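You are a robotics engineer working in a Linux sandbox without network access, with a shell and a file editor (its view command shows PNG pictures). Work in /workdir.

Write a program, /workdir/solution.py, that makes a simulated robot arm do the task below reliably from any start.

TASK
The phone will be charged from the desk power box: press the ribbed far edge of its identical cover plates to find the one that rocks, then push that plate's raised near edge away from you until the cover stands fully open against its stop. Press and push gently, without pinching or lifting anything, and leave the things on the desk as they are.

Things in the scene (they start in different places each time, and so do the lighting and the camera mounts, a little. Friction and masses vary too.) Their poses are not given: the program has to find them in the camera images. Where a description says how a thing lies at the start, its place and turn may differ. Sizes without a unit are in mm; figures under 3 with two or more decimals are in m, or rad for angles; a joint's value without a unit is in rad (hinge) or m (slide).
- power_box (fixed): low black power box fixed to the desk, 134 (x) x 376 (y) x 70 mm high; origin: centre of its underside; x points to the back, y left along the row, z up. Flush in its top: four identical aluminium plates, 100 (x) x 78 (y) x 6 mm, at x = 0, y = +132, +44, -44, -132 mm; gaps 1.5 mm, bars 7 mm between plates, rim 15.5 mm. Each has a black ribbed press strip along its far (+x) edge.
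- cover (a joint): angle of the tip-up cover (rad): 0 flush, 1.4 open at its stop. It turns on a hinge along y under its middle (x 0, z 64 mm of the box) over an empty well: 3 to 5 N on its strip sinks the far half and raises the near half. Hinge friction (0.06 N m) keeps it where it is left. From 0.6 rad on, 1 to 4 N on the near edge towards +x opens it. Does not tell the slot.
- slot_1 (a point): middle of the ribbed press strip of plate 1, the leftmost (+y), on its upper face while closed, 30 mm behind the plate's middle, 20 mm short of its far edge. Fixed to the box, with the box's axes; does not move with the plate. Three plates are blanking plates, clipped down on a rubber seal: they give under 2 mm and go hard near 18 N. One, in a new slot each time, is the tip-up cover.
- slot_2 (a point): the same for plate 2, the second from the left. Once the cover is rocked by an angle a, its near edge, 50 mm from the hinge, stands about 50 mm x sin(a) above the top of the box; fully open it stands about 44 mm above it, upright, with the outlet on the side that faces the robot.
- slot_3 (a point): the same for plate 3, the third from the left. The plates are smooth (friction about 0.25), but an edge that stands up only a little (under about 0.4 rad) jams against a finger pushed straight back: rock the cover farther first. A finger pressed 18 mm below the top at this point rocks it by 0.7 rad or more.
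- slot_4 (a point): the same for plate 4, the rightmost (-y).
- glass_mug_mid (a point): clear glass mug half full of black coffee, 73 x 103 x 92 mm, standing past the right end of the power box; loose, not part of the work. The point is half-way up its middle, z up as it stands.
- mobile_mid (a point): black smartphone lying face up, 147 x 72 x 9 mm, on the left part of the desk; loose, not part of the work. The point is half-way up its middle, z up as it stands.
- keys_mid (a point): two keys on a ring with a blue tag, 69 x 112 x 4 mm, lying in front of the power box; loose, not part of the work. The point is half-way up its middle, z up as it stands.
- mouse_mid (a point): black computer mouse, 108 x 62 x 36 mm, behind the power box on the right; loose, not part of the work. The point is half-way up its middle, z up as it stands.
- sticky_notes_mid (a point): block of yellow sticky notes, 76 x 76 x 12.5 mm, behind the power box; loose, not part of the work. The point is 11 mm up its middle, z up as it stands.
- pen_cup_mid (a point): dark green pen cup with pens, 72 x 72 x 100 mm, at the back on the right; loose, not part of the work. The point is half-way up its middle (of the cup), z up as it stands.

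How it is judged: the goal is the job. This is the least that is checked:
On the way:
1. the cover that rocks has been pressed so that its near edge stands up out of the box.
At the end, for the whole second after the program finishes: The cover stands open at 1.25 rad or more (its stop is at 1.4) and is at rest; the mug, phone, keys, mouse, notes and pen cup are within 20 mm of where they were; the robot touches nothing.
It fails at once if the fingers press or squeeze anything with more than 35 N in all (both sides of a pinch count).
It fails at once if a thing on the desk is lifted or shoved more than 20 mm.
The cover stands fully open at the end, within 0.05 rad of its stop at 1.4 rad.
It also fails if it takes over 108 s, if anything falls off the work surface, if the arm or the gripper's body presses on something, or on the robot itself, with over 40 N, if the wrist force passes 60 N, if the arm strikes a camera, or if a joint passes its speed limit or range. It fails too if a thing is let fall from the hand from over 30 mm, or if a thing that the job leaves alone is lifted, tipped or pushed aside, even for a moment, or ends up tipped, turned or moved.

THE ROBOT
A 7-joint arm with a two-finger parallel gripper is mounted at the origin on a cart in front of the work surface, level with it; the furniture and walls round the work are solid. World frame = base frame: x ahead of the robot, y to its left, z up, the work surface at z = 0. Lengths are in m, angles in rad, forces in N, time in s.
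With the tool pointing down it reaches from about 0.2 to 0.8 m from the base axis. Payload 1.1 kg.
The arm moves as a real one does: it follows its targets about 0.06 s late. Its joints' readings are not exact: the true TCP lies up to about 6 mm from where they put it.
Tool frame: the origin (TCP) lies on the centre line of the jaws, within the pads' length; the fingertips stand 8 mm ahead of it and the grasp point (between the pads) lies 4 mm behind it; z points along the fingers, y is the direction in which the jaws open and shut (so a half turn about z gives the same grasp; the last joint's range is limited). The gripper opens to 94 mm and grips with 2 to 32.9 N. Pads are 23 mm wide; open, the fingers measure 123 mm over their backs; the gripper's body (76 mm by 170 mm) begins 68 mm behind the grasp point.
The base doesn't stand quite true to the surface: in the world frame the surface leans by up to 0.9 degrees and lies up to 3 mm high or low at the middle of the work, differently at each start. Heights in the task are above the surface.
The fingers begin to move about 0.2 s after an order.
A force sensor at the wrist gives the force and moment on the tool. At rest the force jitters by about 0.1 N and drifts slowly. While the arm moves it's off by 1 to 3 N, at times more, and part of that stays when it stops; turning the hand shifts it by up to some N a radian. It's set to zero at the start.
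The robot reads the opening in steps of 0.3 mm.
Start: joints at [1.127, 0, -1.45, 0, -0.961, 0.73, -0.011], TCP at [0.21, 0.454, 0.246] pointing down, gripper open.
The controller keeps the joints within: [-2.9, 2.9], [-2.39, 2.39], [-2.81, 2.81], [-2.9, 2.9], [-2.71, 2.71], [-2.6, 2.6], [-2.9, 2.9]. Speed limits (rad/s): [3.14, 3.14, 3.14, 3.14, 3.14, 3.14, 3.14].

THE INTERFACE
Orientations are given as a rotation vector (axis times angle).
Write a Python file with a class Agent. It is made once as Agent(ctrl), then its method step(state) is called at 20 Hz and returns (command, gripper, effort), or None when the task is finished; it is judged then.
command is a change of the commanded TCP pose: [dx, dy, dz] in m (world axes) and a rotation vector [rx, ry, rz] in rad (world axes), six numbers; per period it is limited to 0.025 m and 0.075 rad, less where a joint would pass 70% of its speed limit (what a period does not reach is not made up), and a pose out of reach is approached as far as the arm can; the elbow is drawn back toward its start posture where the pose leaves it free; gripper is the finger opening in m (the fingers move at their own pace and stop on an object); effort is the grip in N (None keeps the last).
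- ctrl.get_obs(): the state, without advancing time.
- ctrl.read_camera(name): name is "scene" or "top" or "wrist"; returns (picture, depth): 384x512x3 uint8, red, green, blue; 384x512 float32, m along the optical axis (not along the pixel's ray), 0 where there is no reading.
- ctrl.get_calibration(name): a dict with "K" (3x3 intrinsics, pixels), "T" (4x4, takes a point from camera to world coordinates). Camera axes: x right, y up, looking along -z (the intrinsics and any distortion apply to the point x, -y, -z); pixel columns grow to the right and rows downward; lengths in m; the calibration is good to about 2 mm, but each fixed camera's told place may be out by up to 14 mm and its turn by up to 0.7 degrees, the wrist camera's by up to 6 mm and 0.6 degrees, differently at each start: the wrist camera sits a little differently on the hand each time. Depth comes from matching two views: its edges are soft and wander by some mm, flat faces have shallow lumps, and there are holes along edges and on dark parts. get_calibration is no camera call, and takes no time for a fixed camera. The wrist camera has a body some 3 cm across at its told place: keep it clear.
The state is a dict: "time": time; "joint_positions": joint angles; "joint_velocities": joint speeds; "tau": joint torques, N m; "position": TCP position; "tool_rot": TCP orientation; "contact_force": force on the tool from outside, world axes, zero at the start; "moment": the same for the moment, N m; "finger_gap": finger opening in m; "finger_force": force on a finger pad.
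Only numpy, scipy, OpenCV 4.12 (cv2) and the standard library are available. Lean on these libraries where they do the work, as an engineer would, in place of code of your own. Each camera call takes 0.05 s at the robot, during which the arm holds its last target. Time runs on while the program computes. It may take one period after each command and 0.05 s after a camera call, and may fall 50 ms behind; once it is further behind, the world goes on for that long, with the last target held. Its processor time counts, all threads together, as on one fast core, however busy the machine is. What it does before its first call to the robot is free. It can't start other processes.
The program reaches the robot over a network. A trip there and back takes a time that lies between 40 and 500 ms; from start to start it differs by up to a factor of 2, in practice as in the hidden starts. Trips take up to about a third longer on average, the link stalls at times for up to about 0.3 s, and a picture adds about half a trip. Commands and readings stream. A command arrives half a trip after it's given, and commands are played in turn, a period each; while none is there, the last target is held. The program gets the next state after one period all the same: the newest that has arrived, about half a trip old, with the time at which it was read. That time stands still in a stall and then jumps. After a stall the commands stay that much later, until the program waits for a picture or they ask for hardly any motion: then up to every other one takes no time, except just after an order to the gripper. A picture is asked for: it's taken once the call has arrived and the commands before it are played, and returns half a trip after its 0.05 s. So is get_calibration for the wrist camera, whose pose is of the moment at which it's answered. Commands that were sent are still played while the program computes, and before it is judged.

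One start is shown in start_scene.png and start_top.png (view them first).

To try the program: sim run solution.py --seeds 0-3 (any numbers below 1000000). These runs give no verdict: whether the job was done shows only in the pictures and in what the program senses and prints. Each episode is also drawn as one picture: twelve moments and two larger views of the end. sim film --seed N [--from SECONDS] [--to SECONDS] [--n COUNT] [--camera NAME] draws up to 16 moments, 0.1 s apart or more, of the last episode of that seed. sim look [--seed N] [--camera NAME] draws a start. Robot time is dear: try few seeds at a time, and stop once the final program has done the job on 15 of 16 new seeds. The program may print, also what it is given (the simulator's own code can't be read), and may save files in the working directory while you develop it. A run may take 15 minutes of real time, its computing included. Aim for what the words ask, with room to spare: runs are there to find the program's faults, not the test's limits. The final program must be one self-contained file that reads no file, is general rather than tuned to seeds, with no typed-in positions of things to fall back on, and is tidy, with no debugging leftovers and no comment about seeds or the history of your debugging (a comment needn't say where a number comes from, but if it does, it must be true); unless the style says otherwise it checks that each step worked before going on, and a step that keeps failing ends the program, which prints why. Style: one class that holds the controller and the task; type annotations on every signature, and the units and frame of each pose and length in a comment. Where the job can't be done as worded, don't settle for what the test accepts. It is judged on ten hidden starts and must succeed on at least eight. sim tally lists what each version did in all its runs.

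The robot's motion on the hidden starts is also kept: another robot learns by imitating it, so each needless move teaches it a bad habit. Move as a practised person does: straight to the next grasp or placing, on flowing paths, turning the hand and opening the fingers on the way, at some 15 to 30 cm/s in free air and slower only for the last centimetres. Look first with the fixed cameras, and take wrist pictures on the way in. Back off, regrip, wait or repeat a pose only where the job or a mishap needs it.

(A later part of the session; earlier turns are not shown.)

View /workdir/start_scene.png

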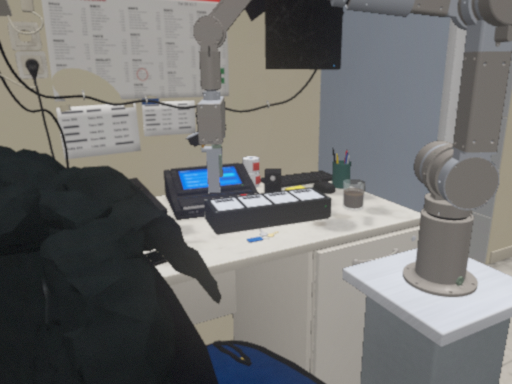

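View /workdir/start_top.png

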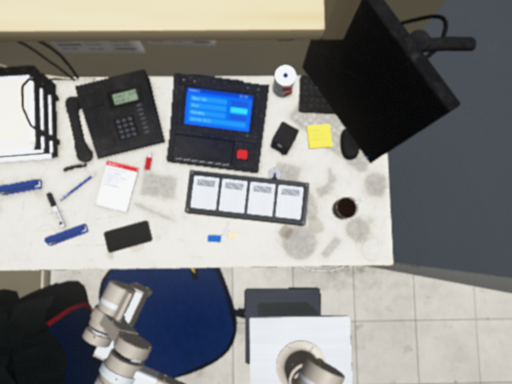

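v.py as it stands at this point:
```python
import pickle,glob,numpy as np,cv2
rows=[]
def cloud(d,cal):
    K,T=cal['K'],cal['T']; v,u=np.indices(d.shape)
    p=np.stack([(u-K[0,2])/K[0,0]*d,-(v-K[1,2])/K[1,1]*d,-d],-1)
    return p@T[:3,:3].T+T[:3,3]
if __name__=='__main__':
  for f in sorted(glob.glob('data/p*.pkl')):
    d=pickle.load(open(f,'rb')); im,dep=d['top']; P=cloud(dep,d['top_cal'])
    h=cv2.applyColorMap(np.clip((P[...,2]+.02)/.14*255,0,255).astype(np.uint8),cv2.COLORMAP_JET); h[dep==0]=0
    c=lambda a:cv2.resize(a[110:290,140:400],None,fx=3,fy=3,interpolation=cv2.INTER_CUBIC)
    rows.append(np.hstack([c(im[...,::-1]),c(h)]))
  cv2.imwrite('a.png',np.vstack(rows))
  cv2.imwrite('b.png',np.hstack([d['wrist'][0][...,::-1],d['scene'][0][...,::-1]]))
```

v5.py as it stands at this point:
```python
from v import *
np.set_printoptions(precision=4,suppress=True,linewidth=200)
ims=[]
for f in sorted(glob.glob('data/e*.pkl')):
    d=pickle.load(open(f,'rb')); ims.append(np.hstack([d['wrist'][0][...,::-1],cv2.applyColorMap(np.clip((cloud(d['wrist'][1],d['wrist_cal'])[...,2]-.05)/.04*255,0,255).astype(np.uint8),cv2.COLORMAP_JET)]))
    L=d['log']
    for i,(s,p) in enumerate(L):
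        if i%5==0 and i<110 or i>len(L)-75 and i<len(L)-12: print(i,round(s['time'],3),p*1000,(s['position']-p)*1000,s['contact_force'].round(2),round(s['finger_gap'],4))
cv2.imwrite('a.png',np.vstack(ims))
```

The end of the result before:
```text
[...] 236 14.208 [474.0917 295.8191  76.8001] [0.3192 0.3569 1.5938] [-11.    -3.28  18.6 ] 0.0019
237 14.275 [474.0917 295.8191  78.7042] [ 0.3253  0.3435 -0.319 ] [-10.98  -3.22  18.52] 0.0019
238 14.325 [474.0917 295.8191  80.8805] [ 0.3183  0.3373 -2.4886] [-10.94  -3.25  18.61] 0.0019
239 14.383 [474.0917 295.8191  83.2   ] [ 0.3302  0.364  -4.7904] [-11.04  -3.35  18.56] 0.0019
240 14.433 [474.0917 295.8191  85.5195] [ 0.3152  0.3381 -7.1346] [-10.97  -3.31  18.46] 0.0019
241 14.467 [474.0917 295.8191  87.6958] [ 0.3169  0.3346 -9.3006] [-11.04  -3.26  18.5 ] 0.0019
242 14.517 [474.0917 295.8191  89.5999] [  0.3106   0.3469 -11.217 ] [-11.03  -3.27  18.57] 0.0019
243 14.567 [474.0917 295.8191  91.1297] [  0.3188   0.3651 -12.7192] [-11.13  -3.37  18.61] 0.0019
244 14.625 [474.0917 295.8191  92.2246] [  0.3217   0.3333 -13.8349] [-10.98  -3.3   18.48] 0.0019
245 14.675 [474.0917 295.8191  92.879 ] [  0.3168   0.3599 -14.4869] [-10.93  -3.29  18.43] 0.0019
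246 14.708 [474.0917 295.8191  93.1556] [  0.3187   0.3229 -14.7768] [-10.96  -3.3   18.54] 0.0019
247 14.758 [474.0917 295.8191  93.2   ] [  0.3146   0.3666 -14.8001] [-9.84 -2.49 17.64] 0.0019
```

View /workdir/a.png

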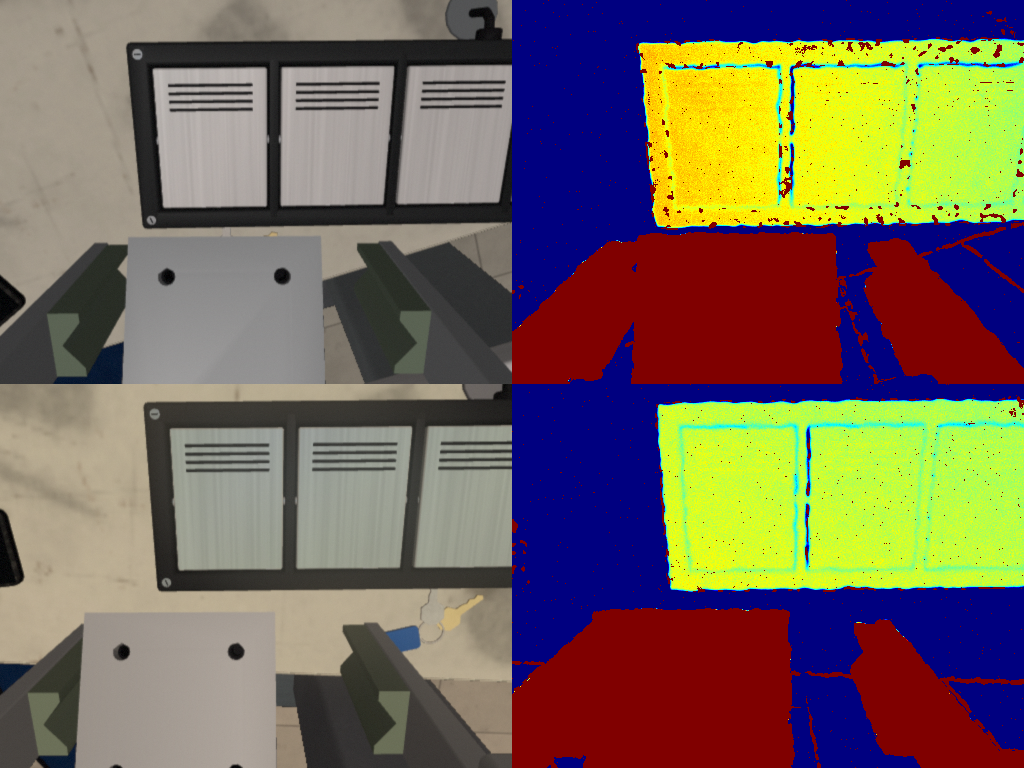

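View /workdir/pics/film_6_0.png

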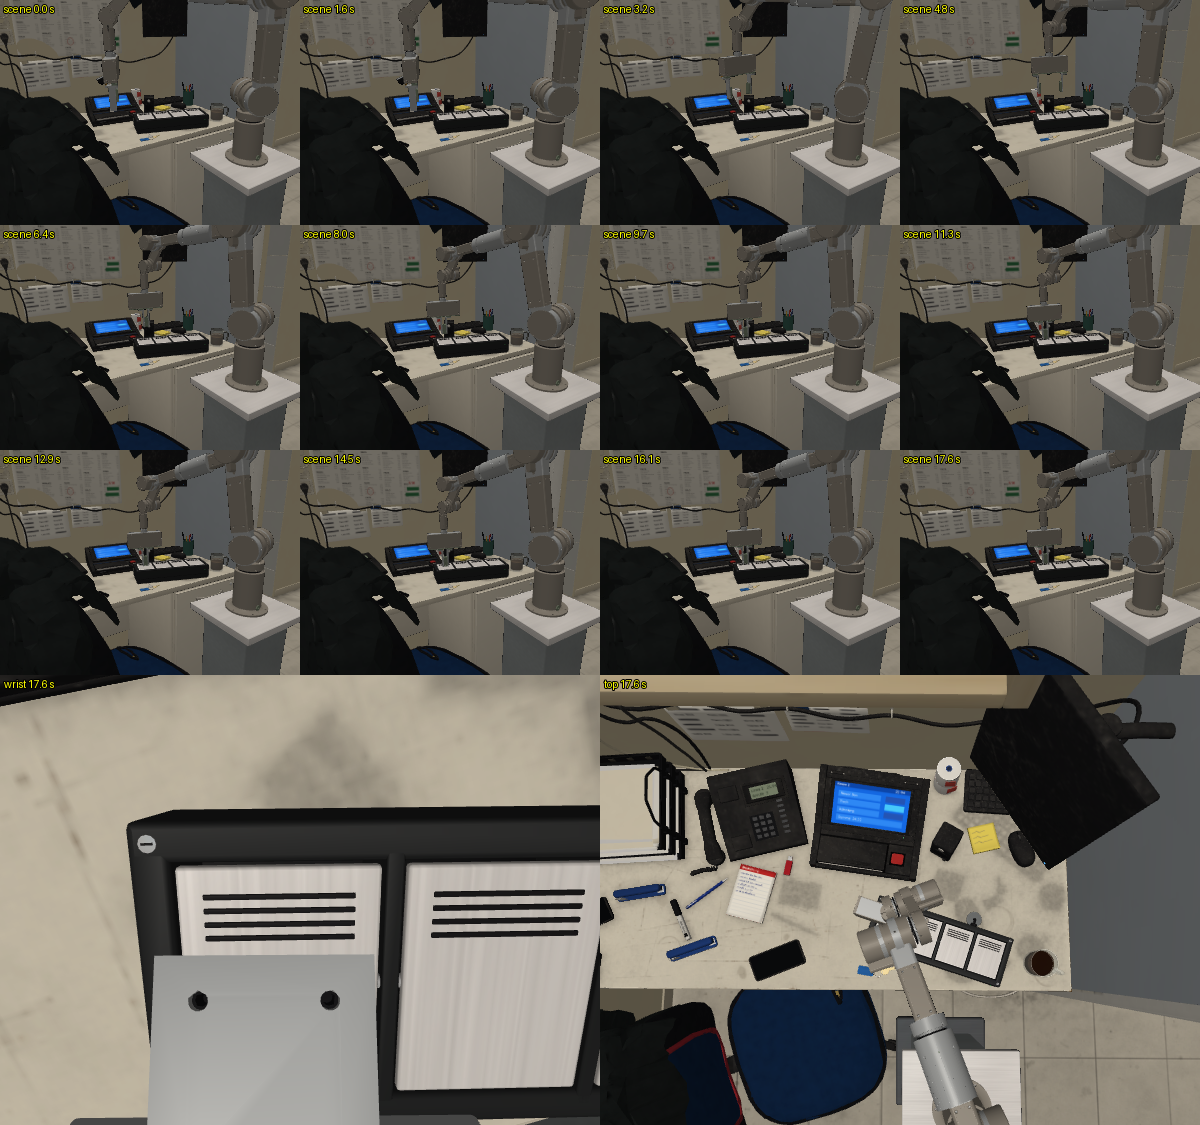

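```bash
cd /workdir; cat > solution.py <<'E'
"""Find the tip-up cover of the desk power box by touch and push it fully open.

The top camera finds the box, one wrist picture on the way in refines it, the closed
fingers try the ribbed strips from left to right, and the plate that sinks is rocked
and then pushed over to its stop.

Units are m, rad, N and s. Frames:
  world  robot base: x ahead, y left, z up.
  box    origin in the middle of the box's top face: x to the back, y left, z up.
  tool   origin at the TCP: z along the fingers, y across the jaws.
"Tip" is the middle of the closed fingers' end face.
"""
from __future__ import annotations

from collections import deque
from typing import Any, Generator, Optional

import cv2
import numpy as np
from scipy.interpolate import BSpline
from scipy.ndimage import gaussian_filter1d
from scipy.spatial.transform import Rotation

Action = tuple[np.ndarray, float, float]  # TCP pose change (world; m, rad), opening (m), grip (N)
Steps = Generator[Action, None, Any]

PERIOD = 0.05  # s

# Power box (m, box frame).
BOX_HEIGHT = 0.070
BOX_HALF = (0.067, 0.188)
PLATE_HALF = (0.050, 0.039)
SLOT_Y = (0.132, 0.044, -0.044, -0.132)
STRIP_X = 0.030
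STRIP_HALF = (0.010, 0.030)
OPEN_EDGE_X = -0.0085  # robot-side corner of the near edge with the cover at its stop
OPEN_EDGE_Z = 0.044

# Hand (m, tool frame, unless noted).
TIP_AHEAD = 0.008
PAD_HALF_WIDTH = 0.0115
PAD_HEEL_Z = -0.046  # rear end face of the pads
OPEN_GAP = 0.094
SHUT_GAP = 0.002  # the fingers act as one without squeezing each other
GRIP = 5.0  # N
HAND_DOWN = Rotation.from_rotvec([0.0, np.pi, 0.0])  # tool to box: camera on the far side

# Tip positions (m, box frame).
VIEW_TIP = (-0.030, 0.100, 0.135)
PRESS_X = STRIP_X + 0.002
HOP_Z = 0.022
ROCK_DEPTH = 0.019
CLEAR_Z = 0.062
PUSH_START_X = -0.064
PUSH_START_Z = 0.020
PUSH_END_Z = 0.030

# Speeds (m/s) and contact.
FREE_SPEED = 0.28
NEAR_SPEED = 0.16
WORK_SPEED = 0.035
FEEL_SPEED = 0.008
ACCELERATION = 0.6  # m/s^2
LEAD = 0.0035  # m the target may run ahead of the measured tip; the arm gives about 4 N/mm
FIRM_FORCE = 8.5  # N: more than the cover needs, less than half of where a blank goes hard
JAM_FORCE = 14.0  # N
TRIES = 2


class StepFailed(Exception):
    """A step of the task did not work; the message says why."""


class Agent:
    """Controller and task; the task is a generator that yields one action per period."""

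    def __init__(self, ctrl: Any) -> None:
        cv2.setNumThreads(1)
        self.ctrl = ctrl
        self.state: dict[str, Any] = ctrl.get_obs()
        self.target = np.array(self.state["position"])  # commanded TCP (m, world)
        self.target_rot = Rotation.from_rotvec(self.state["tool_rot"])  # commanded, tool to world
        self.gap = OPEN_GAP  # commanded finger opening (m)
        self.box_origin = np.zeros(3)  # m, world
        self.box_rot = Rotation.identity()  # box to world
        self.free_forces: deque[np.ndarray] = deque(maxlen=9)  # readings out of contact (N, world)
        self.task = self.run()

    def step(self, state: dict[str, Any]) -> Optional[Action]:
        self.state = state
        return next(self.task, None)
E
cat > v6.py <<'E'
from v import *
from scipy.spatial.transform import Rotation as R
from scipy.ndimage import gaussian_filter1d
np.set_printoptions(precision=4,suppress=True,linewidth=200)
def mode(v,c):
    h,e=np.histogram(v,bins=100,range=(c-.01,c+.01)); h=gaussian_filter1d(h.astype(float),2.5); return e[h.argmax()]+.0001,h.max(),np.median(h)
for f in sorted(glob.glob('data/*.pkl')):
    d=pickle.load(open(f,'rb'))
    im,dep=d['wrist']; P=cloud(dep,d['wrist_cal']); Rt=R.from_rotvec(d['obs']['tool_rot']).as_matrix()
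    Q=(P-d['obs']['position'])@Rt
    q=Q[(dep>0)&(abs(Q[...,1])>.035)&(abs(Q[...,1])<.07)&(Q[...,2]>-.06)&(Q[...,2]<.01)&(abs(Q[...,0])<.025)]
    x=mode(q[:,0],-.0115); z=mode(q[q[:,0]>x[0]+.003,2],-.046)
    print(f,np.array(x),np.array(z),[round(mode(q[q[:,1]*s>0,0],-.0115)[0],4) for s in (1,-1)])
    if 'box' in d:
        bx,by,a=d['box'];B=R.from_rotvec([0,0,a]);b=B.inv().apply((P-[bx,by,0]).reshape(-1,3));m=(abs(b[:,2]-.07)<.012)&(im.reshape(-1,3).mean(1)>110)&(abs(b[:,0])<.06)&(abs(b[:,1])<.18)
        c=np.linalg.lstsq(np.c_[b[m,0],b[m,1]-.132,np.ones(m.sum())],b[m,2],rcond=None)[0];print('plane',c, 'corr',c[2]+(z[0]+.046))
E
python3 v6.py
```

```text
data/e386860.pkl [ -0.0072 822.6975   0.2389] [ -0.0451 217.3875  39.8347] [np.float64(-0.007), np.float64(-0.0074)]
plane [-0.0043  0.0197  0.0758] corr 0.0766555602142441
data/e393369.pkl [ -0.0088 661.1353   3.8851] [ -0.0445 270.0327  40.9424] [np.float64(-0.0086), np.float64(-0.0088)]
plane [-0.011   0.0055  0.0733] corr 0.07483796593421671
data/p0_393369.pkl [ -0.0084 667.7695   2.0388] [ -0.0447 267.3173  40.6923] [np.float64(-0.0082), np.float64(-0.0086)]
data/p1_363210.pkl [ -0.0112 766.6581  72.6413] [ -0.0463 265.7642  42.9644] [np.float64(-0.0112), np.float64(-0.0112)]
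data/p2_365964.pkl [ -0.0062 771.4927   0.4015] [ -0.0427 227.1292  39.8746] [np.float64(-0.0064), np.float64(-0.006)]
data/p3_386860.pkl [ -0.0072 818.3728   0.2967] [ -0.0451 224.1813  38.752 ] [np.float64(-0.007), np.float64(-0.0074)]
```

```bash
cd /workdir; sed -i 's/^PAD_HEEL_Z = -0.046/PAD_HEEL_Z = -0.042/' solution.py; cat >> solution.py <<'E'

    # ------------------------------------------------------------------ task

    def run(self) -> Steps:
        try:
            camera_in_tool = np.linalg.inv(self.tool_pose()) @ self.ctrl.get_calibration("wrist")["T"]
            self.find_box()
            yield from self.glide([VIEW_TIP], FREE_SPEED)
            self.refine_box(camera_in_tool)
            self.gap = SHUT_GAP
            slot_y = yield from self.find_cover()
            yield from self.open_cover(slot_y, camera_in_tool)
            print(f"The cover in slot {SLOT_Y.index(slot_y) + 1} stands open.")
        except StepFailed as why:
            print(f"Stopped: {why}")
            x, y, z = self.target_tip()
            if self.gap == SHUT_GAP and z < CLEAR_Z:
                yield from self.glide([(x, y, CLEAR_Z)], NEAR_SPEED)

    def find_cover(self) -> Steps:
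        """Press the strips in turn and rock the plate that gives; returns its y (m, box)."""
        for slot_y in SLOT_Y:
            x, y, z = self.target_tip()
            lift = [(x, y, HOP_Z)] if z < HOP_Z else []
            yield from self.glide(
                lift + [(PRESS_X, slot_y, max(HOP_Z, 0.5 * z)), (PRESS_X, slot_y, 0.002)],
                FREE_SPEED, end_speed=FEEL_SPEED)
            if (yield from self.press_strip()):
                yield from self.rock(slot_y)
                return slot_y
        raise StepFailed("none of the four plates rocked.")

    def press_strip(self) -> Steps:
        """Press down lightly; returns whether the plate sinks. A firm one corrects the box height."""
        down = np.array([0.0, 0.0, -1.0])
        touch_z: Optional[float] = None  # tip height at first contact (m, box)
        while True:
            z = self.measured_tip()[2]
            force = self.resistance(down)
            if force < TOUCH_FORCE:
                touch_z = None
            elif touch_z is None:
                touch_z = z
            if z < HEIGHT_DOUBT and force > FIRM_FORCE:
                self.box_origin[2] += z + force / SEAL_STIFFNESS
                return False
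            if z < -HEIGHT_DOUBT or touch_z is not None and z < min(touch_z, 0.0) - SEAL_GIVE:
                if touch_z is not None:
                    self.box_origin[2] += min(touch_z, HEIGHT_DOUBT)
                return True
            yield self.creep(down, 0.0015)

    def rock(self, slot_y: float) -> Steps:
        """Sink the far half of the cover so that its near edge stands up."""
        down = np.array([0.0, 0.0, -1.0])
        yield from self.glide([(PRESS_X, slot_y, -ROCK_DEPTH)], WORK_SPEED, guard=down)

    def open_cover(self, slot_y: float, camera_in_tool: np.ndarray) -> Steps:
        """Go over the raised edge, push it to the stop, step back and check by eye."""
        forward = np.array([1.0, 0.0, 0.0])
        stop_x = OPEN_EDGE_X - PAD_HALF_WIDTH  # tip with the cover at its stop (m, box)
        yield from self.glide(
            [(PRESS_X, slot_y, CLEAR_Z), (PUSH_START_X, slot_y, CLEAR_Z + 0.02),
             (PUSH_START_X - 0.01, slot_y, PUSH_START_Z), (PUSH_START_X + 0.005, slot_y, PUSH_START_Z)],
            NEAR_SPEED, end_speed=WORK_SPEED)
        if getattr(self, "dbg", None): yield from self.dbg()
        yield from self.glide([(stop_x - 0.014, slot_y, PUSH_END_Z)], WORK_SPEED, end_speed=FEEL_SPEED)
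        while self.measured_tip()[0] < -0.05 or self.resistance(forward) < FIRM_FORCE:
            if self.measured_tip()[0] > 0: raise StepFailed("no stop")
            yield self.creep(forward, stop_x - 0.014)
        print("stop at", self.measured_tip())
        x, y, z = self.target_tip()
        yield from self.glide([(x - 0.025, y, z), (x - 0.03, y, CLEAR_Z + 0.02)], NEAR_SPEED)
        self.look("wrist", camera_in_tool)

    # ------------------------------------------------------------ perception

    def look(self, name: str, camera_in_tool: Optional[np.ndarray] = None
             ) -> tuple[np.ndarray, np.ndarray, np.ndarray]:
        """Grey picture, points (m, world; NaN without depth) and 3x4 projection of world points."""
        picture, depth = self.ctrl.read_camera(name)
        self.state = self.ctrl.get_obs()
        intrinsics = self.intrinsics[name] @ np.diag([1.0, -1.0, -1.0])
        pose = self.top_pose if camera_in_tool is None else self.tool_pose() @ camera_in_tool
        rows, cols = np.indices(depth.shape)
        rays = np.dstack([cols, rows, np.ones_like(cols)]) @ (pose[:3, :3] @ np.linalg.inv(intrinsics)).T
        points = rays * np.where(depth > 0, depth, np.nan)[..., None] + pose[:3, 3]
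        grey = cv2.cvtColor(picture, cv2.COLOR_RGB2GRAY).astype(np.float32)
        return grey, points, intrinsics @ np.linalg.inv(pose)[:3]

    def find_box(self) -> None:
        """Rough box pose: match the pattern of its top in the top camera's picture."""
        grey, _, projection = self.look("top")
        cell, side = 0.004, 401  # m per pixel and pixels of a plan of the arm's reach
        self.box_origin = np.array([0.0, 0.0, BOX_HEIGHT])
        plan = self.plan_view(grey, projection, cell, side)[:, side // 2:]
        score, where, yaw = self.match_top(plan, cell, np.radians(np.arange(-45, 46, 3)))
        if score < MIN_MATCH:
            raise StepFailed(f"the top camera does not show the power box (match {score:.2f}).")
        self.box_origin[:2] = (where - [0, side // 2]) * cell
        self.box_rot = Rotation.from_rotvec([0.0, 0.0, yaw])

    def refine_box(self, camera_in_tool: np.ndarray) -> None:
        """Exact box pose from a wrist picture taken with the fingers open."""
        grey, points, projection = self.look("wrist", camera_in_tool)
        tool = self.tool_pose()
        in_tool = (points - tool[:3, 3]) @ tool[:3, :3]
        mount_error = tool[:3, :3] @ self.mount_error(in_tool)  # m, world

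        # Height and lean of the top: a plane through the depth points on it.
        local = self.to_box(points[::3, ::3].reshape(-1, 3))
        top = local[np.all(np.abs(local) < [PLATE_HALF[0], BOX_HALF[1], 0.02], axis=1)]
        if len(top) < 1000:
            raise StepFailed("the wrist camera does not show the top of the box.")
        basis = np.c_[top[:, :2], np.ones(len(top))]
        plane = np.array([0.0, 0.0, np.median(top[:, 2])])
        for band in (0.006, 0.003, 0.0015):
            near = np.abs(basis @ plane - top[:, 2]) < band
            plane = np.linalg.lstsq(basis[near], top[near, 2], rcond=None)[0]
        self.box_origin[2] += plane[2]
        self.box_rot = self.box_rot * Rotation.from_rotvec([plane[1], -plane[0], 0.0])

        # Place and turn in that plane: align the pattern, first coarsely, then finely.
        on_top = np.abs(self.to_box(points.reshape(-1, 3))[:, 2]).reshape(grey.shape) < 0.01
        cell, side = 0.001, 501
        plan = self.plan_view(grey, projection, cell, side)
        seen = self.plan_view(cv2.morphologyEx(on_top.astype(np.uint8), cv2.MORPH_CLOSE, np.ones((7, 7))),
                              projection, cell, side)
        half = np.floor(np.array(BOX_HALF) / cell).astype(int) - 4
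        pattern = self.top_pattern(*np.meshgrid(*(np.arange(-h, h + 1) * cell for h in half)))
        ys, xs = np.nonzero(cv2.morphologyEx(seen, cv2.MORPH_OPEN, np.ones((41, 41))))
        if len(xs) == 0:
            raise StepFailed("the wrist camera does not show the top of the box.")
        middle = (np.median(xs), np.percentile(ys, 99) - BOX_HALF[1] / cell)
        warp = np.c_[np.eye(2), middle - half].astype(np.float32)
        try:
            for blur in (21, 5):
                score, warp = cv2.findTransformECC(
                    pattern, plan, warp, cv2.MOTION_EUCLIDEAN,
                    (cv2.TERM_CRITERIA_COUNT | cv2.TERM_CRITERIA_EPS, 30, 1e-4), seen, blur)
        except cv2.error:
            score = 0.0
        if score < MIN_MATCH:
            raise StepFailed(f"the wrist picture does not match the plates (match {score:.2f}).")
        shift = (warp @ [*half, 1.0] - side // 2) * cell
        self.box_origin += self.box_rot.apply([*shift, 0.0]) - mount_error
        self.box_rot = self.box_rot * Rotation.from_rotvec([0.0, 0.0, np.arctan2(warp[1, 0], warp[0, 0])])
        print("refine", score, shift, plane, mount_error, np.arctan2(warp[1, 0], warp[0, 0]), self.box_origin)

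    @staticmethod
    def mount_error(points: np.ndarray) -> np.ndarray:
        """How far the wrist camera misplaces things (m, tool), from its points (m, tool) on the pads."""
        def face(values: np.ndarray, nominal: float) -> float:
            counts, edges = np.histogram(values - nominal, bins=100, range=(-0.01, 0.01))
            if counts.sum() < 300:
                raise StepFailed("the wrist camera does not show the fingers.")
            peak = np.argmax(gaussian_filter1d(counts.astype(float), 2.5))
            return float(edges[peak:peak + 2].mean())

        x, y, z = np.moveaxis(points, -1, 0)
        pads = (np.abs(x) < 0.025) & (np.abs(np.abs(y) - OPEN_GAP / 2 - 0.005) < 0.018) & (z > -0.06) & (z < 0.01)
        dx = face(x[pads], -PAD_HALF_WIDTH)
        dz = face(z[pads & (x > dx - PAD_HALF_WIDTH + 0.003)], PAD_HEEL_Z)
        return np.array([dx, 0.0, dz])

    def plan_view(self, image: np.ndarray, projection: np.ndarray, cell: float, side: int) -> np.ndarray:
        """The image on the box frame's plane z = 0, centred; columns along x, rows along y, cell in m."""
        axes = self.box_rot.as_matrix()[:, :2] * cell
        corner = self.box_origin - axes.sum(axis=1) * (side // 2)
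        homography = projection @ np.vstack([np.c_[axes, corner], [0.0, 0.0, 1.0]])
        return cv2.warpPerspective(image, homography, (side, side), flags=cv2.INTER_LINEAR | cv2.WARP_INVERSE_MAP)

    @staticmethod
    def top_pattern(x: np.ndarray, y: np.ndarray) -> np.ndarray:
        """Brightness (0 to 1) of the box's top at x, y (m, box)."""
        across = np.min([np.abs(y - slot_y) for slot_y in SLOT_Y], axis=0)
        plate = (np.abs(x) < PLATE_HALF[0] + 1e-6) & (across < PLATE_HALF[1] + 1e-6)
        strip = (np.abs(x - STRIP_X) < STRIP_HALF[0]) & (across < STRIP_HALF[1])
        return (plate - 0.4 * strip).astype(np.float32)

    def match_top(self, plan: np.ndarray, cell: float, yaws: np.ndarray) -> tuple[float, np.ndarray, float]:
        """Best score, centre (pixel column, row) and yaw (rad) of the box in a plan; cell in m."""
        half = int(np.hypot(*BOX_HALF) / cell)
        u, v = np.meshgrid(*[np.arange(-half, half + 1) * cell] * 2)
        found = []
        for yaw in yaws:
            x, y = u * np.cos(yaw) + v * np.sin(yaw), v * np.cos(yaw) - u * np.sin(yaw)
            mask = (np.abs(x) < BOX_HALF[0] - cell / 2) & (np.abs(y) < BOX_HALF[1] - cell / 2)
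            scores = cv2.matchTemplate(plan, self.top_pattern(x, y), cv2.TM_CCOEFF_NORMED,
                                       mask=mask.astype(np.float32))
            scores[~(np.abs(scores) <= 1.0)] = 0.0  # undefined where the plan is blank
            _, score, _, corner = cv2.minMaxLoc(scores)
            found.append((score, np.add(corner, half), yaw))
        return max(found, key=lambda match: match[0])

    # ---------------------------------------------------------------- motion

    def tool_pose(self) -> np.ndarray:
        """Measured tool to world transform (4x4, m)."""
        pose = np.eye(4)
        pose[:3, :3] = Rotation.from_rotvec(self.state["tool_rot"]).as_matrix()
        pose[:3, 3] = self.state["position"]
        return pose

    def to_box(self, points: np.ndarray) -> np.ndarray:
        """World points (m) in the box frame (m)."""
        return (points - self.box_origin) @ self.box_rot.as_matrix()

    def measured_tip(self) -> np.ndarray:
        """Newest reading of the tip (m, box); it is some tenths of a second behind the target."""
        return self.to_box(self.state["position"]) - [0.0, 0.0, TIP_AHEAD]

    def target_tip(self) -> np.ndarray:
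        """Commanded tip (m, box)."""
        return self.to_box(self.target) - [0.0, 0.0, TIP_AHEAD]

    def resistance(self, direction: np.ndarray) -> float:
        """Force (N) against a motion along direction (unit vector, box), less the sensor's offset."""
        if not self.free_forces:
            return 0.0
        force = self.state["contact_force"] - np.median(self.free_forces, axis=0)
        return float(-force @ self.box_rot.apply(direction))

    def command(self, tip: np.ndarray, rot: Rotation) -> Action:
        """Action that takes the target to tip (m, box) and rot (tool to world)."""
        x, _, z = self.measured_tip()
        if z > 0.003 and (x > 0.015 or x < PUSH_START_X + 0.008):
            self.free_forces.append(np.array(self.state["contact_force"]))
        tcp = self.box_origin + self.box_rot.apply(tip + [0.0, 0.0, TIP_AHEAD])
        change = np.r_[tcp - self.target, (rot * self.target_rot.inv()).as_rotvec()]
        self.target, self.target_rot = tcp, rot
        return change, self.gap, GRIP

    def creep(self, direction: np.ndarray, free_to: float) -> Action:
        """One slow period along direction (unit vector, box).

        Past free_to (m along direction, box) the target stays within LEAD of the measured
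        tip, which bounds the contact force however late the readings are.
        """
        tip = self.target_tip()
        room = max(free_to, self.measured_tip() @ direction + LEAD) - tip @ direction
        return self.command(tip + direction * np.clip(room, 0.0, FEEL_SPEED * PERIOD), self.target_rot)

    def glide(self, corners: list[Point], speed: float, end_speed: float = 0.0,
              guard: Optional[np.ndarray] = None) -> Steps:
        """Move the tip on a smooth curve that rounds corners (m, box) and ends at the last.

        The hand turns square to the box on the way. Speeds are in m/s. The move fails if
        something resists hard against guard (unit vector, box).
        """
        control = np.vstack([self.target_tip(), corners])
        degree = min(2, len(control) - 1)
        knots = np.pad(np.linspace(0.0, 1.0, len(control) - degree + 1), degree, mode="edge")
        path = BSpline(knots, control, degree)(np.linspace(0.0, 1.0, 200))
        lengths = np.maximum(np.linalg.norm(np.diff(path, axis=0), axis=1), 1e-9)
        distance = np.r_[0.0, np.cumsum(lengths)]
        heading = np.gradient(path, distance, axis=0)
        bend = np.linalg.norm(np.gradient(heading, distance, axis=0), axis=1)

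        # Fastest speeds that keep within ACCELERATION along and across the path.
        limit = np.minimum(speed, np.sqrt(ACCELERATION / np.maximum(bend, 1e-6)))
        limit[0], limit[-1] = min(self.speed, speed), end_speed
        reach = limit ** 2 + 2 * ACCELERATION * np.abs(distance[:, None] - distance)
        speeds = np.sqrt(reach.min(axis=1))
        times = np.r_[0.0, np.cumsum(2 * lengths / (speeds[1:] + speeds[:-1]))]

        start_rot = self.target_rot
        turn = (self.box_rot * HAND_DOWN * start_rot.inv()).as_rotvec()
        for time in np.linspace(0.0, times[-1], int(np.ceil(times[-1] / PERIOD)) + 1)[1:]:
            if guard is not None and self.resistance(guard) > JAM_FORCE:
                raise StepFailed("the cover jammed.")
            tip = np.array([np.interp(time, times, axis) for axis in path.T])
            share = np.interp(time, times, distance) / distance[-1]
            yield self.command(tip, Rotation.from_rotvec(turn * share) * start_rot)
        self.speed = end_speed
E
python3 - <<'E'
s=open('/workdir/solution.py').read()
s=s.replace('''Steps = Gen''','''Point = tuple[float, float, float]
Steps = Gen''')
s=s.replace('TRIES = 2\n','''TOUCH_FORCE = 2.0  # N
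SEAL_GIVE = 0.002  # m
SEAL_STIFFNESS = 9000.0  # N/m
HEIGHT_DOUBT = 0.008  # m
MIN_MATCH = 0.6
''')
s=s.replace('''        self.task = self.run()''','''        self.speed = 0.0  # of the target at the end of the last glide (m/s)
        self.task = self.run()''')
s=s.replace('''            camera_in_tool = np.linalg.inv(self.tool_pose()) @ self.ctrl.get_calibration("wrist")["T"]
''','''            top, wrist = self.ctrl.get_calibration("top"), self.ctrl.get_calibration("wrist")
            self.intrinsics = {"top": top["K"], "wrist": wrist["K"]}; self.top_pose = top["T"]
            camera_in_tool = np.linalg.inv(self.tool_pose()) @ wrist["T"]
''')
open('/workdir/solution.py','w').write(s)
E
cat > off.py <<'E'
import pickle,glob,time,numpy as np,solution as S
np.set_printoptions(precision=4,suppress=True,linewidth=200)
for f in sorted(glob.glob('data/e*.pkl')):
    d=pickle.load(open(f,'rb'))
    class C:
        o=d['obs0']
        def get_obs(s): return s.o
        def read_camera(s,n):
            if n=='wrist': s.o=d['obs']
            return d[n]
        def get_calibration(s,n): return d['wcal0'] if n=='wrist' else d['top_cal']
    c=C();a=S.Agent(c)
    for i in range(60):
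        t=time.time();r=a.step(c.o);t=time.time()-t
        if t>.01: print(i,t,a.box_origin,a.box_rot.as_rotvec())
        if r is None: break
E
python3 off.py
```

```text
0 0.26709437370300293 [0.448 0.064 0.07 ] [ 0.      0.     -0.3142]
refine 0.9706761817270135 [-0.0091  0.0023] [-0.0014  0.0199  0.0032] [-0.0041  0.0013  0.0031] 0.008757647 [0.4442 0.0677 0.0702]
37 0.034473419189453125 [0.4442 0.0677 0.0702] [ 0.02   -0.0018 -0.3054]
0 0.2607576847076416 [0.48  0.164 0.07 ] [0.     0.     0.0524]
refine 0.9692736845851642 [ 0.0075 -0.0098] [-0.007   0.0069  0.0025] [-0.0031 -0.0002  0.0027] 0.00751966 [0.4911 0.1547 0.0697]
32 0.03377485275268555 [0.4911 0.1547 0.0697] [0.0067 0.0071 0.0599]
```

```bash
cd /workdir; cat > dbg_tail.py <<'E'

import pickle
_Base = Agent
class Agent(_Base):
    def __init__(s, c):
        s.log=[]; s.pics=[]
        class C:
            def get_obs(_): return c.get_obs()
            def get_calibration(_, n): return c.get_calibration(n)
            def read_camera(_, n):
                r=c.read_camera(n); s.pics.append((n,r,c.get_obs())); return r
        s.key=int(c.get_calibration('top')['T'][0,3]*1e6)
        super().__init__(C())
    def step(s, st):
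        r=super().step(st)
        g=s.task; names=[]
        while g is not None and getattr(g,'gi_frame',None): names.append(g.gi_code.co_name); g=g.gi_yieldfrom
        f0=np.median(s.free_forces,axis=0) if len(s.free_forces) else np.zeros(3)
        s.log.append((st['time'],'/'.join(names[1:]),s.target_tip(),s.measured_tip(),s.box_rot.inv().apply(st['contact_force']-f0),s.box_origin.copy(),st))
        if r is None:
            print('key',s.key); pickle.dump(dict(log=s.log,pics=s.pics,origin=s.box_origin,rot=s.box_rot.as_matrix()),open(f'/workdir/data/r{s.key}.pkl','wb'))
        return r
E
cat > show.py <<'E'
import pickle,sys,numpy as np
np.set_printoptions(precision=1,suppress=True,linewidth=200,floatmode='fixed')
d=pickle.load(open(f'data/r{sys.argv[1]}.pkl','rb')); k=int(sys.argv[2]); a=float(sys.argv[3]); b=float(sys.argv[4])
for i,(t,n,c,m,f,o,st) in enumerate(d['log']):
    if i%k==0 and a<=t<=b: print(f'{t:.2f}',n.split('/',1)[-1],c*1e3,m*1e3,f,f'{o[2]*1e3:.1f}')
E
cat solution.py dbg_tail.py > dev.py; sim run dev.py --seeds 1
```

```text
seed 1: ran (15.57 s, 0.31 s of it while the program computed)
  peaks (forces smoothed over 0.04 s; joint_speed as a share of its limit): {'wrist_N': 13.41, 'joint_speed': 0.18}
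  printed:
    refine 0.9686435640109889 [ 0.00871445 -0.01010193] [-0.0071703   0.00700625  0.00275835] [-0.00309959 -0.00016178  0.00269562] 0.003131658 [0.49233029 0.15453021 0.06992947]
    stop at [-0.02187094  0.13216091  0.03059648]
    The cover in slot 1 stands open.
    key 393369
seed 1 drawn, picture: /workdir/pics/film_7_1.png
1 run
```

```bash
cd /workdir; python3 show.py 393369 2 4 20; sim film --seed 1 --from 6 --to 15.5 --n 16 --camera wrist
```

View /workdir/pics/film_7_1.png

```text
4.01 glide [ 11.0 126.1  71.6] [-42.3 111.5 134.8] [-2.9  0.7 -1.6] 69.9
4.19 glide [ 22.5 129.3  48.8] [-39.1 112.6 132.4] [-3.1 -0.2 -1.3] 69.9
4.31 glide [ 28.7 131.1  29.4] [-31.9 115.3 124.9] [-2.2 -0.1 -1.3] 69.9
4.38 glide [ 31.3 131.8  14.8] [-23.5 117.5 116.7] [-3.0  0.7 -0.0] 69.9
4.48 glide [ 31.9 132.0   5.6] [ -9.8 120.8 101.7] [-2.9  0.5 -0.4] 69.9
4.60 glide [ 32.0 132.0   2.0] [  5.3 124.2  80.1] [-2.4 -0.8  0.3] 69.9
4.70 press_strip [ 32.0 132.0   1.2] [ 18.3 127.5  60.3] [-0.8 -1.1 -1.5] 69.9
4.80 press_strip [ 32.0 132.0   0.4] [ 27.2 129.3  37.9] [-1.7  0.0 -0.7] 69.9
4.91 press_strip [ 32.0 132.0  -0.4] [ 33.9 132.0  22.3] [-1.5  0.2 -1.1] 69.9
4.99 press_strip [ 32.0 132.0  -1.2] [ 35.0 133.0  13.3] [-1.0 -0.1  0.5] 69.9
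5.10 press_strip [ 32.0 132.0  -1.5] [ 33.6 132.6   5.4] [ 0.0  0.6 -0.2] 69.9
5.20 press_strip [ 32.0 132.0  -1.5] [ 33.1 132.5   3.5] [-0.0  0.3  0.5] 69.9
5.27 press_strip [ 32.0 132.0  -1.5] [ 33.2 132.6   3.2] [ 0.1  0.2 -0.0] 69.9
5.39 press_strip [ 32.0 132.0  -1.5] [ 33.0 132.6   2.5] [-0.2 -0.1 -0.1] 69.9
5.49 press_strip [ 32.0 132.0  -1.9] [ 32.7 132.5   1.6] [ 0.1 -0.2  0.1] 69.9
5.60 press_strip [ 32.0 132.0  -2.7] [ 32.3 132.3  -0.1] [-0.3  0.1 -0.3] 69.9
5.70 press_strip [ 32.0 132.0  -3.5] [ 32.4 132.4  -0.6] [-0.5 -0.3  2.0] 69.9
5.80 press_strip [ 32.0 132.0  -4.1] [ 32.4 132.4  -0.6] [-0.6 -0.3  1.9] 69.9
5.88 press_strip [ 32.0 132.0  -4.1] [ 32.4 132.3  -0.6] [-0.6 -0.3  1.9] 69.9
6.00 press_strip [ 32.0 132.0  -4.1] [ 32.4 132.4  -0.6] [-1.5 -0.7  2.1] 69.9
6.08 press_strip [ 32.0 132.0  -4.2] [ 32.5 132.4  -0.7] [-1.1 -0.9  2.4] 69.9
6.17 press_strip [ 32.0 132.0  -4.6] [ 32.8 132.5  -1.2] [-0.7 -0.9  2.7] 69.9
6.28 press_strip [ 32.0 132.0  -5.4] [ 33.0 132.6  -2.4] [ 0.5 -1.0  2.5] 69.9
6.38 rock/glide [ 32.0 132.0  -7.3] [ 33.0 132.6  -2.4] [ 0.8 -0.8  2.3] 69.3
6.50 rock/glide [ 32.0 132.0 -10.5] [ 33.0 132.6  -2.4] [ 1.0 -0.8  2.4] 69.3
6.60 rock/glide [ 32.0 132.0 -13.7] [ 33.0 132.6  -2.4] [ 1.1 -0.7  2.4] 69.3
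6.68 rock/glide [ 32.0 132.0 -16.8] [ 33.0 132.6  -2.4] [ 1.0 -0.8  2.3] 69.3
6.79 rock/glide [ 32.0 132.0 -19.0] [ 33.0 132.6  -2.6] [ 1.3 -0.3  2.5] 69.3
6.90 glide [ 32.0 132.0 -15.9] [ 32.8 132.5  -4.4] [2.0 0.1 2.8] 69.3
6.98 glide [ 31.7 132.0  -7.1] [ 32.8 132.5  -6.6] [2.6 0.2 2.9] 69.3
7.08 glide [ 30.5 132.0   7.4] [ 32.6 132.5  -9.5] [ 2.5 -0.2  3.3] 69.3
7.18 glide [ 27.7 132.0  23.1] [ 31.9 132.4 -13.3] [0.6 0.8 2.3] 69.3
7.29 glide [ 22.8 132.0  38.3] [ 31.1 132.1 -17.0] [ 0.4 -0.9  2.6] 69.3
7.38 glide [ 15.1 132.0  52.2] [ 31.0 132.1 -19.0] [ 0.4 -0.1  1.9] 69.3
7.50 glide [  3.9 132.0  63.4] [ 30.9 132.0 -18.9] [1.9 0.4 1.5] 69.3
7.58 glide [-10.3 132.0  70.5] [ 27.8 130.6 -15.6] [-0.7 -0.4 -1.2] 69.3
7.68 glide [-25.9 132.0  73.7] [ 26.3 130.1  -0.1] [-0.3 -2.1  0.0] 69.3
7.80 glide [-41.8 132.0  74.2] [ 26.7 130.6  24.1] [-0.8 -0.6  1.5] 69.3
7.89 glide [-55.9 132.0  70.6] [ 23.5 129.4  40.2] [ 0.3 -0.2 -0.6] 69.3
7.97 glide [-64.6 132.0  62.8] [ 18.3 129.8  53.8] [0.3 0.1 0.1] 69.3
8.10 glide [-69.1 132.0  50.2] [  7.1 131.7  71.7] [-0.5 -0.0  0.5] 69.3
8.17 glide [-70.2 132.0  34.7] [ -3.2 131.4  76.7] [ 0.3 -1.2 -0.3] 69.3
8.25 glide [-67.4 132.0  24.3] [-16.4 131.4  79.9] [-1.2  0.0 -0.5] 69.3
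8.38 glide [-61.5 132.0  20.2] [-37.7 131.5  81.0] [-0.4 -0.4  0.9] 69.3
8.48 glide [-57.4 132.0  20.6] [-51.7 131.7  77.7] [ 0.1  0.1 -0.8] 69.3
8.58 glide [-54.2 132.0  21.9] [-60.5 132.0  70.0] [ 0.0  0.6 -0.5] 69.3
8.68 glide [-51.0 132.0  23.2] [-66.5 131.5  57.9] [-0.9 -0.8 -1.8] 69.3
8.80 glide [-47.8 132.0  24.5] [-68.2 132.2  39.0] [ 0.1 -0.8 -0.4] 69.3
8.88 glide [-44.6 132.0  25.8] [-67.5 132.5  28.5] [-0.2 -0.6 -0.8] 69.3
8.97 glide [-41.4 132.0  27.0] [-66.1 133.1  20.7] [-0.2  0.0 -0.7] 69.3
9.11 glide [-38.2 132.0  28.3] [-61.3 134.5  18.0] [ 0.0 -0.0  0.1] 69.3
9.19 glide [-35.0 132.0  29.6] [-57.1 134.6  20.8] [0.6 0.3 1.0] 69.3
9.29 open_cover [-34.0 132.0  30.0] [-52.5 134.2  23.4] [0.5 1.2 0.2] 69.3
9.39 open_cover [-34.0 132.0  30.0] [-49.3 133.4  24.9] [-2.8  1.4  0.5] 69.3
9.47 open_cover [-34.0 132.0  30.0] [-47.2 132.8  25.9] [-3.2  0.8  1.6] 69.3
9.57 open_cover [-34.0 132.0  30.0] [-43.5 132.6  27.2] [-2.4  1.1  2.5] 69.3
9.67 open_cover [-34.0 132.0  30.0] [-39.8 132.7  28.6] [-1.7  0.1  1.5] 69.3
9.75 open_cover [-33.6 132.0  30.0] [-36.7 132.7  29.7] [-2.0  0.5  2.0] 69.3
9.90 open_cover [-32.8 132.0  30.0] [-32.8 132.6  31.0] [-1.4  0.8  0.6] 69.3
10.00 open_cover [-32.0 132.0  30.0] [-32.9 132.5  31.0] [-1.1  0.8  0.2] 69.3
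10.10 open_cover [-31.2 132.0  30.0] [-32.9 132.5  30.9] [-0.9  0.8  0.1] 69.3
10.18 open_cover [-30.4 132.0  30.0] [-32.9 132.5  30.9] [-0.7  0.7  0.2] 69.3
10.21 open_cover [-29.6 132.0  30.0] [-32.9 132.5  31.0] [-0.7  0.7  0.2] 69.3
10.39 open_cover [-29.4 132.0  30.0] [-33.1 132.4  31.0] [-0.0  0.3  0.1] 69.3
10.47 open_cover [-29.4 132.0  30.0] [-33.1 132.4  30.8] [0.1 0.2 0.2] 69.3
10.60 open_cover [-29.0 132.0  30.0] [-32.3 132.3  30.7] [-0.9  0.9  0.8] 69.3
10.68 open_cover [-28.2 132.0  30.0] [-31.6 132.2  30.7] [-1.6  0.3  1.0] 69.3
10.78 open_cover [-27.4 132.0  30.0] [-30.5 132.2  30.7] [-1.3  0.4  1.0] 69.3
10.88 open_cover [-26.6 132.0  30.0] [-29.8 132.2  30.8] [-1.2  0.5  1.2] 69.3
11.01 open_cover [-25.8 132.0  30.0] [-29.2 132.2  30.7] [-1.1  0.3  0.9] 69.3
11.06 open_cover [-25.7 132.0  30.0] [-29.2 132.2  30.8] [-1.0  0.3  0.9] 69.3
11.19 open_cover [-25.5 132.0  30.0] [-29.0 132.4  30.8] [-1.1 -0.1  0.9] 69.3
11.28 open_cover [-24.7 132.0  30.0] [-27.9 132.5  30.8] [-1.2  0.5  0.9] 69.3
11.38 open_cover [-23.9 132.0  30.0] [-26.7 132.4  30.9] [-0.8  0.6  1.1] 69.3
11.47 open_cover [-23.1 132.0  30.0] [-25.9 132.4  30.9] [-0.9  0.2  0.8] 69.3
11.58 open_cover [-22.3 132.0  30.0] [-25.3 132.4  30.8] [-0.8  0.4  1.0] 69.3
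11.69 open_cover [-21.7 132.0  30.0] [-25.2 132.3  30.8] [-0.9  0.4  0.7] 69.3
11.80 open_cover [-21.7 132.0  30.0] [-25.2 132.4  30.8] [-1.0  0.0  0.7] 69.3
11.89 open_cover [-21.1 132.0  30.0] [-24.4 132.5  30.8] [-1.2  0.5  1.3] 69.3
11.98 open_cover [-20.3 132.0  30.0] [-23.2 132.4  30.9] [-0.8  0.0  0.8] 69.3
12.09 open_cover [-19.5 132.0  30.0] [-22.4 132.4  30.9] [-0.8  0.3  0.8] 69.3
12.19 open_cover [-18.7 132.0  30.0] [-22.1 132.3  30.8] [-2.2  0.8  1.5] 69.3
12.30 open_cover [-18.6 132.0  30.0] [-22.1 132.3  30.7] [-3.2  0.9  2.2] 69.3
12.37 open_cover [-18.5 132.0  30.0] [-22.0 132.3  30.7] [-3.7  0.5  2.2] 69.3
12.47 open_cover [-18.5 132.0  30.0] [-22.0 132.3  30.7] [-5.4 -0.2  3.5] 69.3
12.60 glide [-19.5 132.0  30.0] [-21.9 132.2  30.6] [-9.0  2.6  4.9] 69.3
12.70 glide [-25.7 132.0  31.3] [-21.9 132.1  30.5] [-10.7   2.9   6.0] 69.3
12.80 glide [-34.5 132.0  37.5] [-21.8 132.0  30.4] [-11.8   2.9   6.4] 69.3
12.90 glide [-41.8 132.0  50.1] [-21.8 132.0  30.4] [-11.8   2.9   6.4] 69.3
13.00 glide [-45.9 132.0  64.8] [-21.8 132.0  30.4] [-11.8   2.7   6.4] 69.3
13.10 glide [-47.7 132.0  75.8] [-21.8 132.0  30.4] [-11.8   2.7   6.4] 69.3
13.19 glide [-48.3 132.0  81.3] [-21.8 132.0  30.4] [-11.3   3.2   4.4] 69.3
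13.28  [-48.4 132.0  82.0] [-48.2 131.7  82.5] [ 0.4  0.9 -0.6] 69.3
picture: /workdir/pics/part_0_1.png
```

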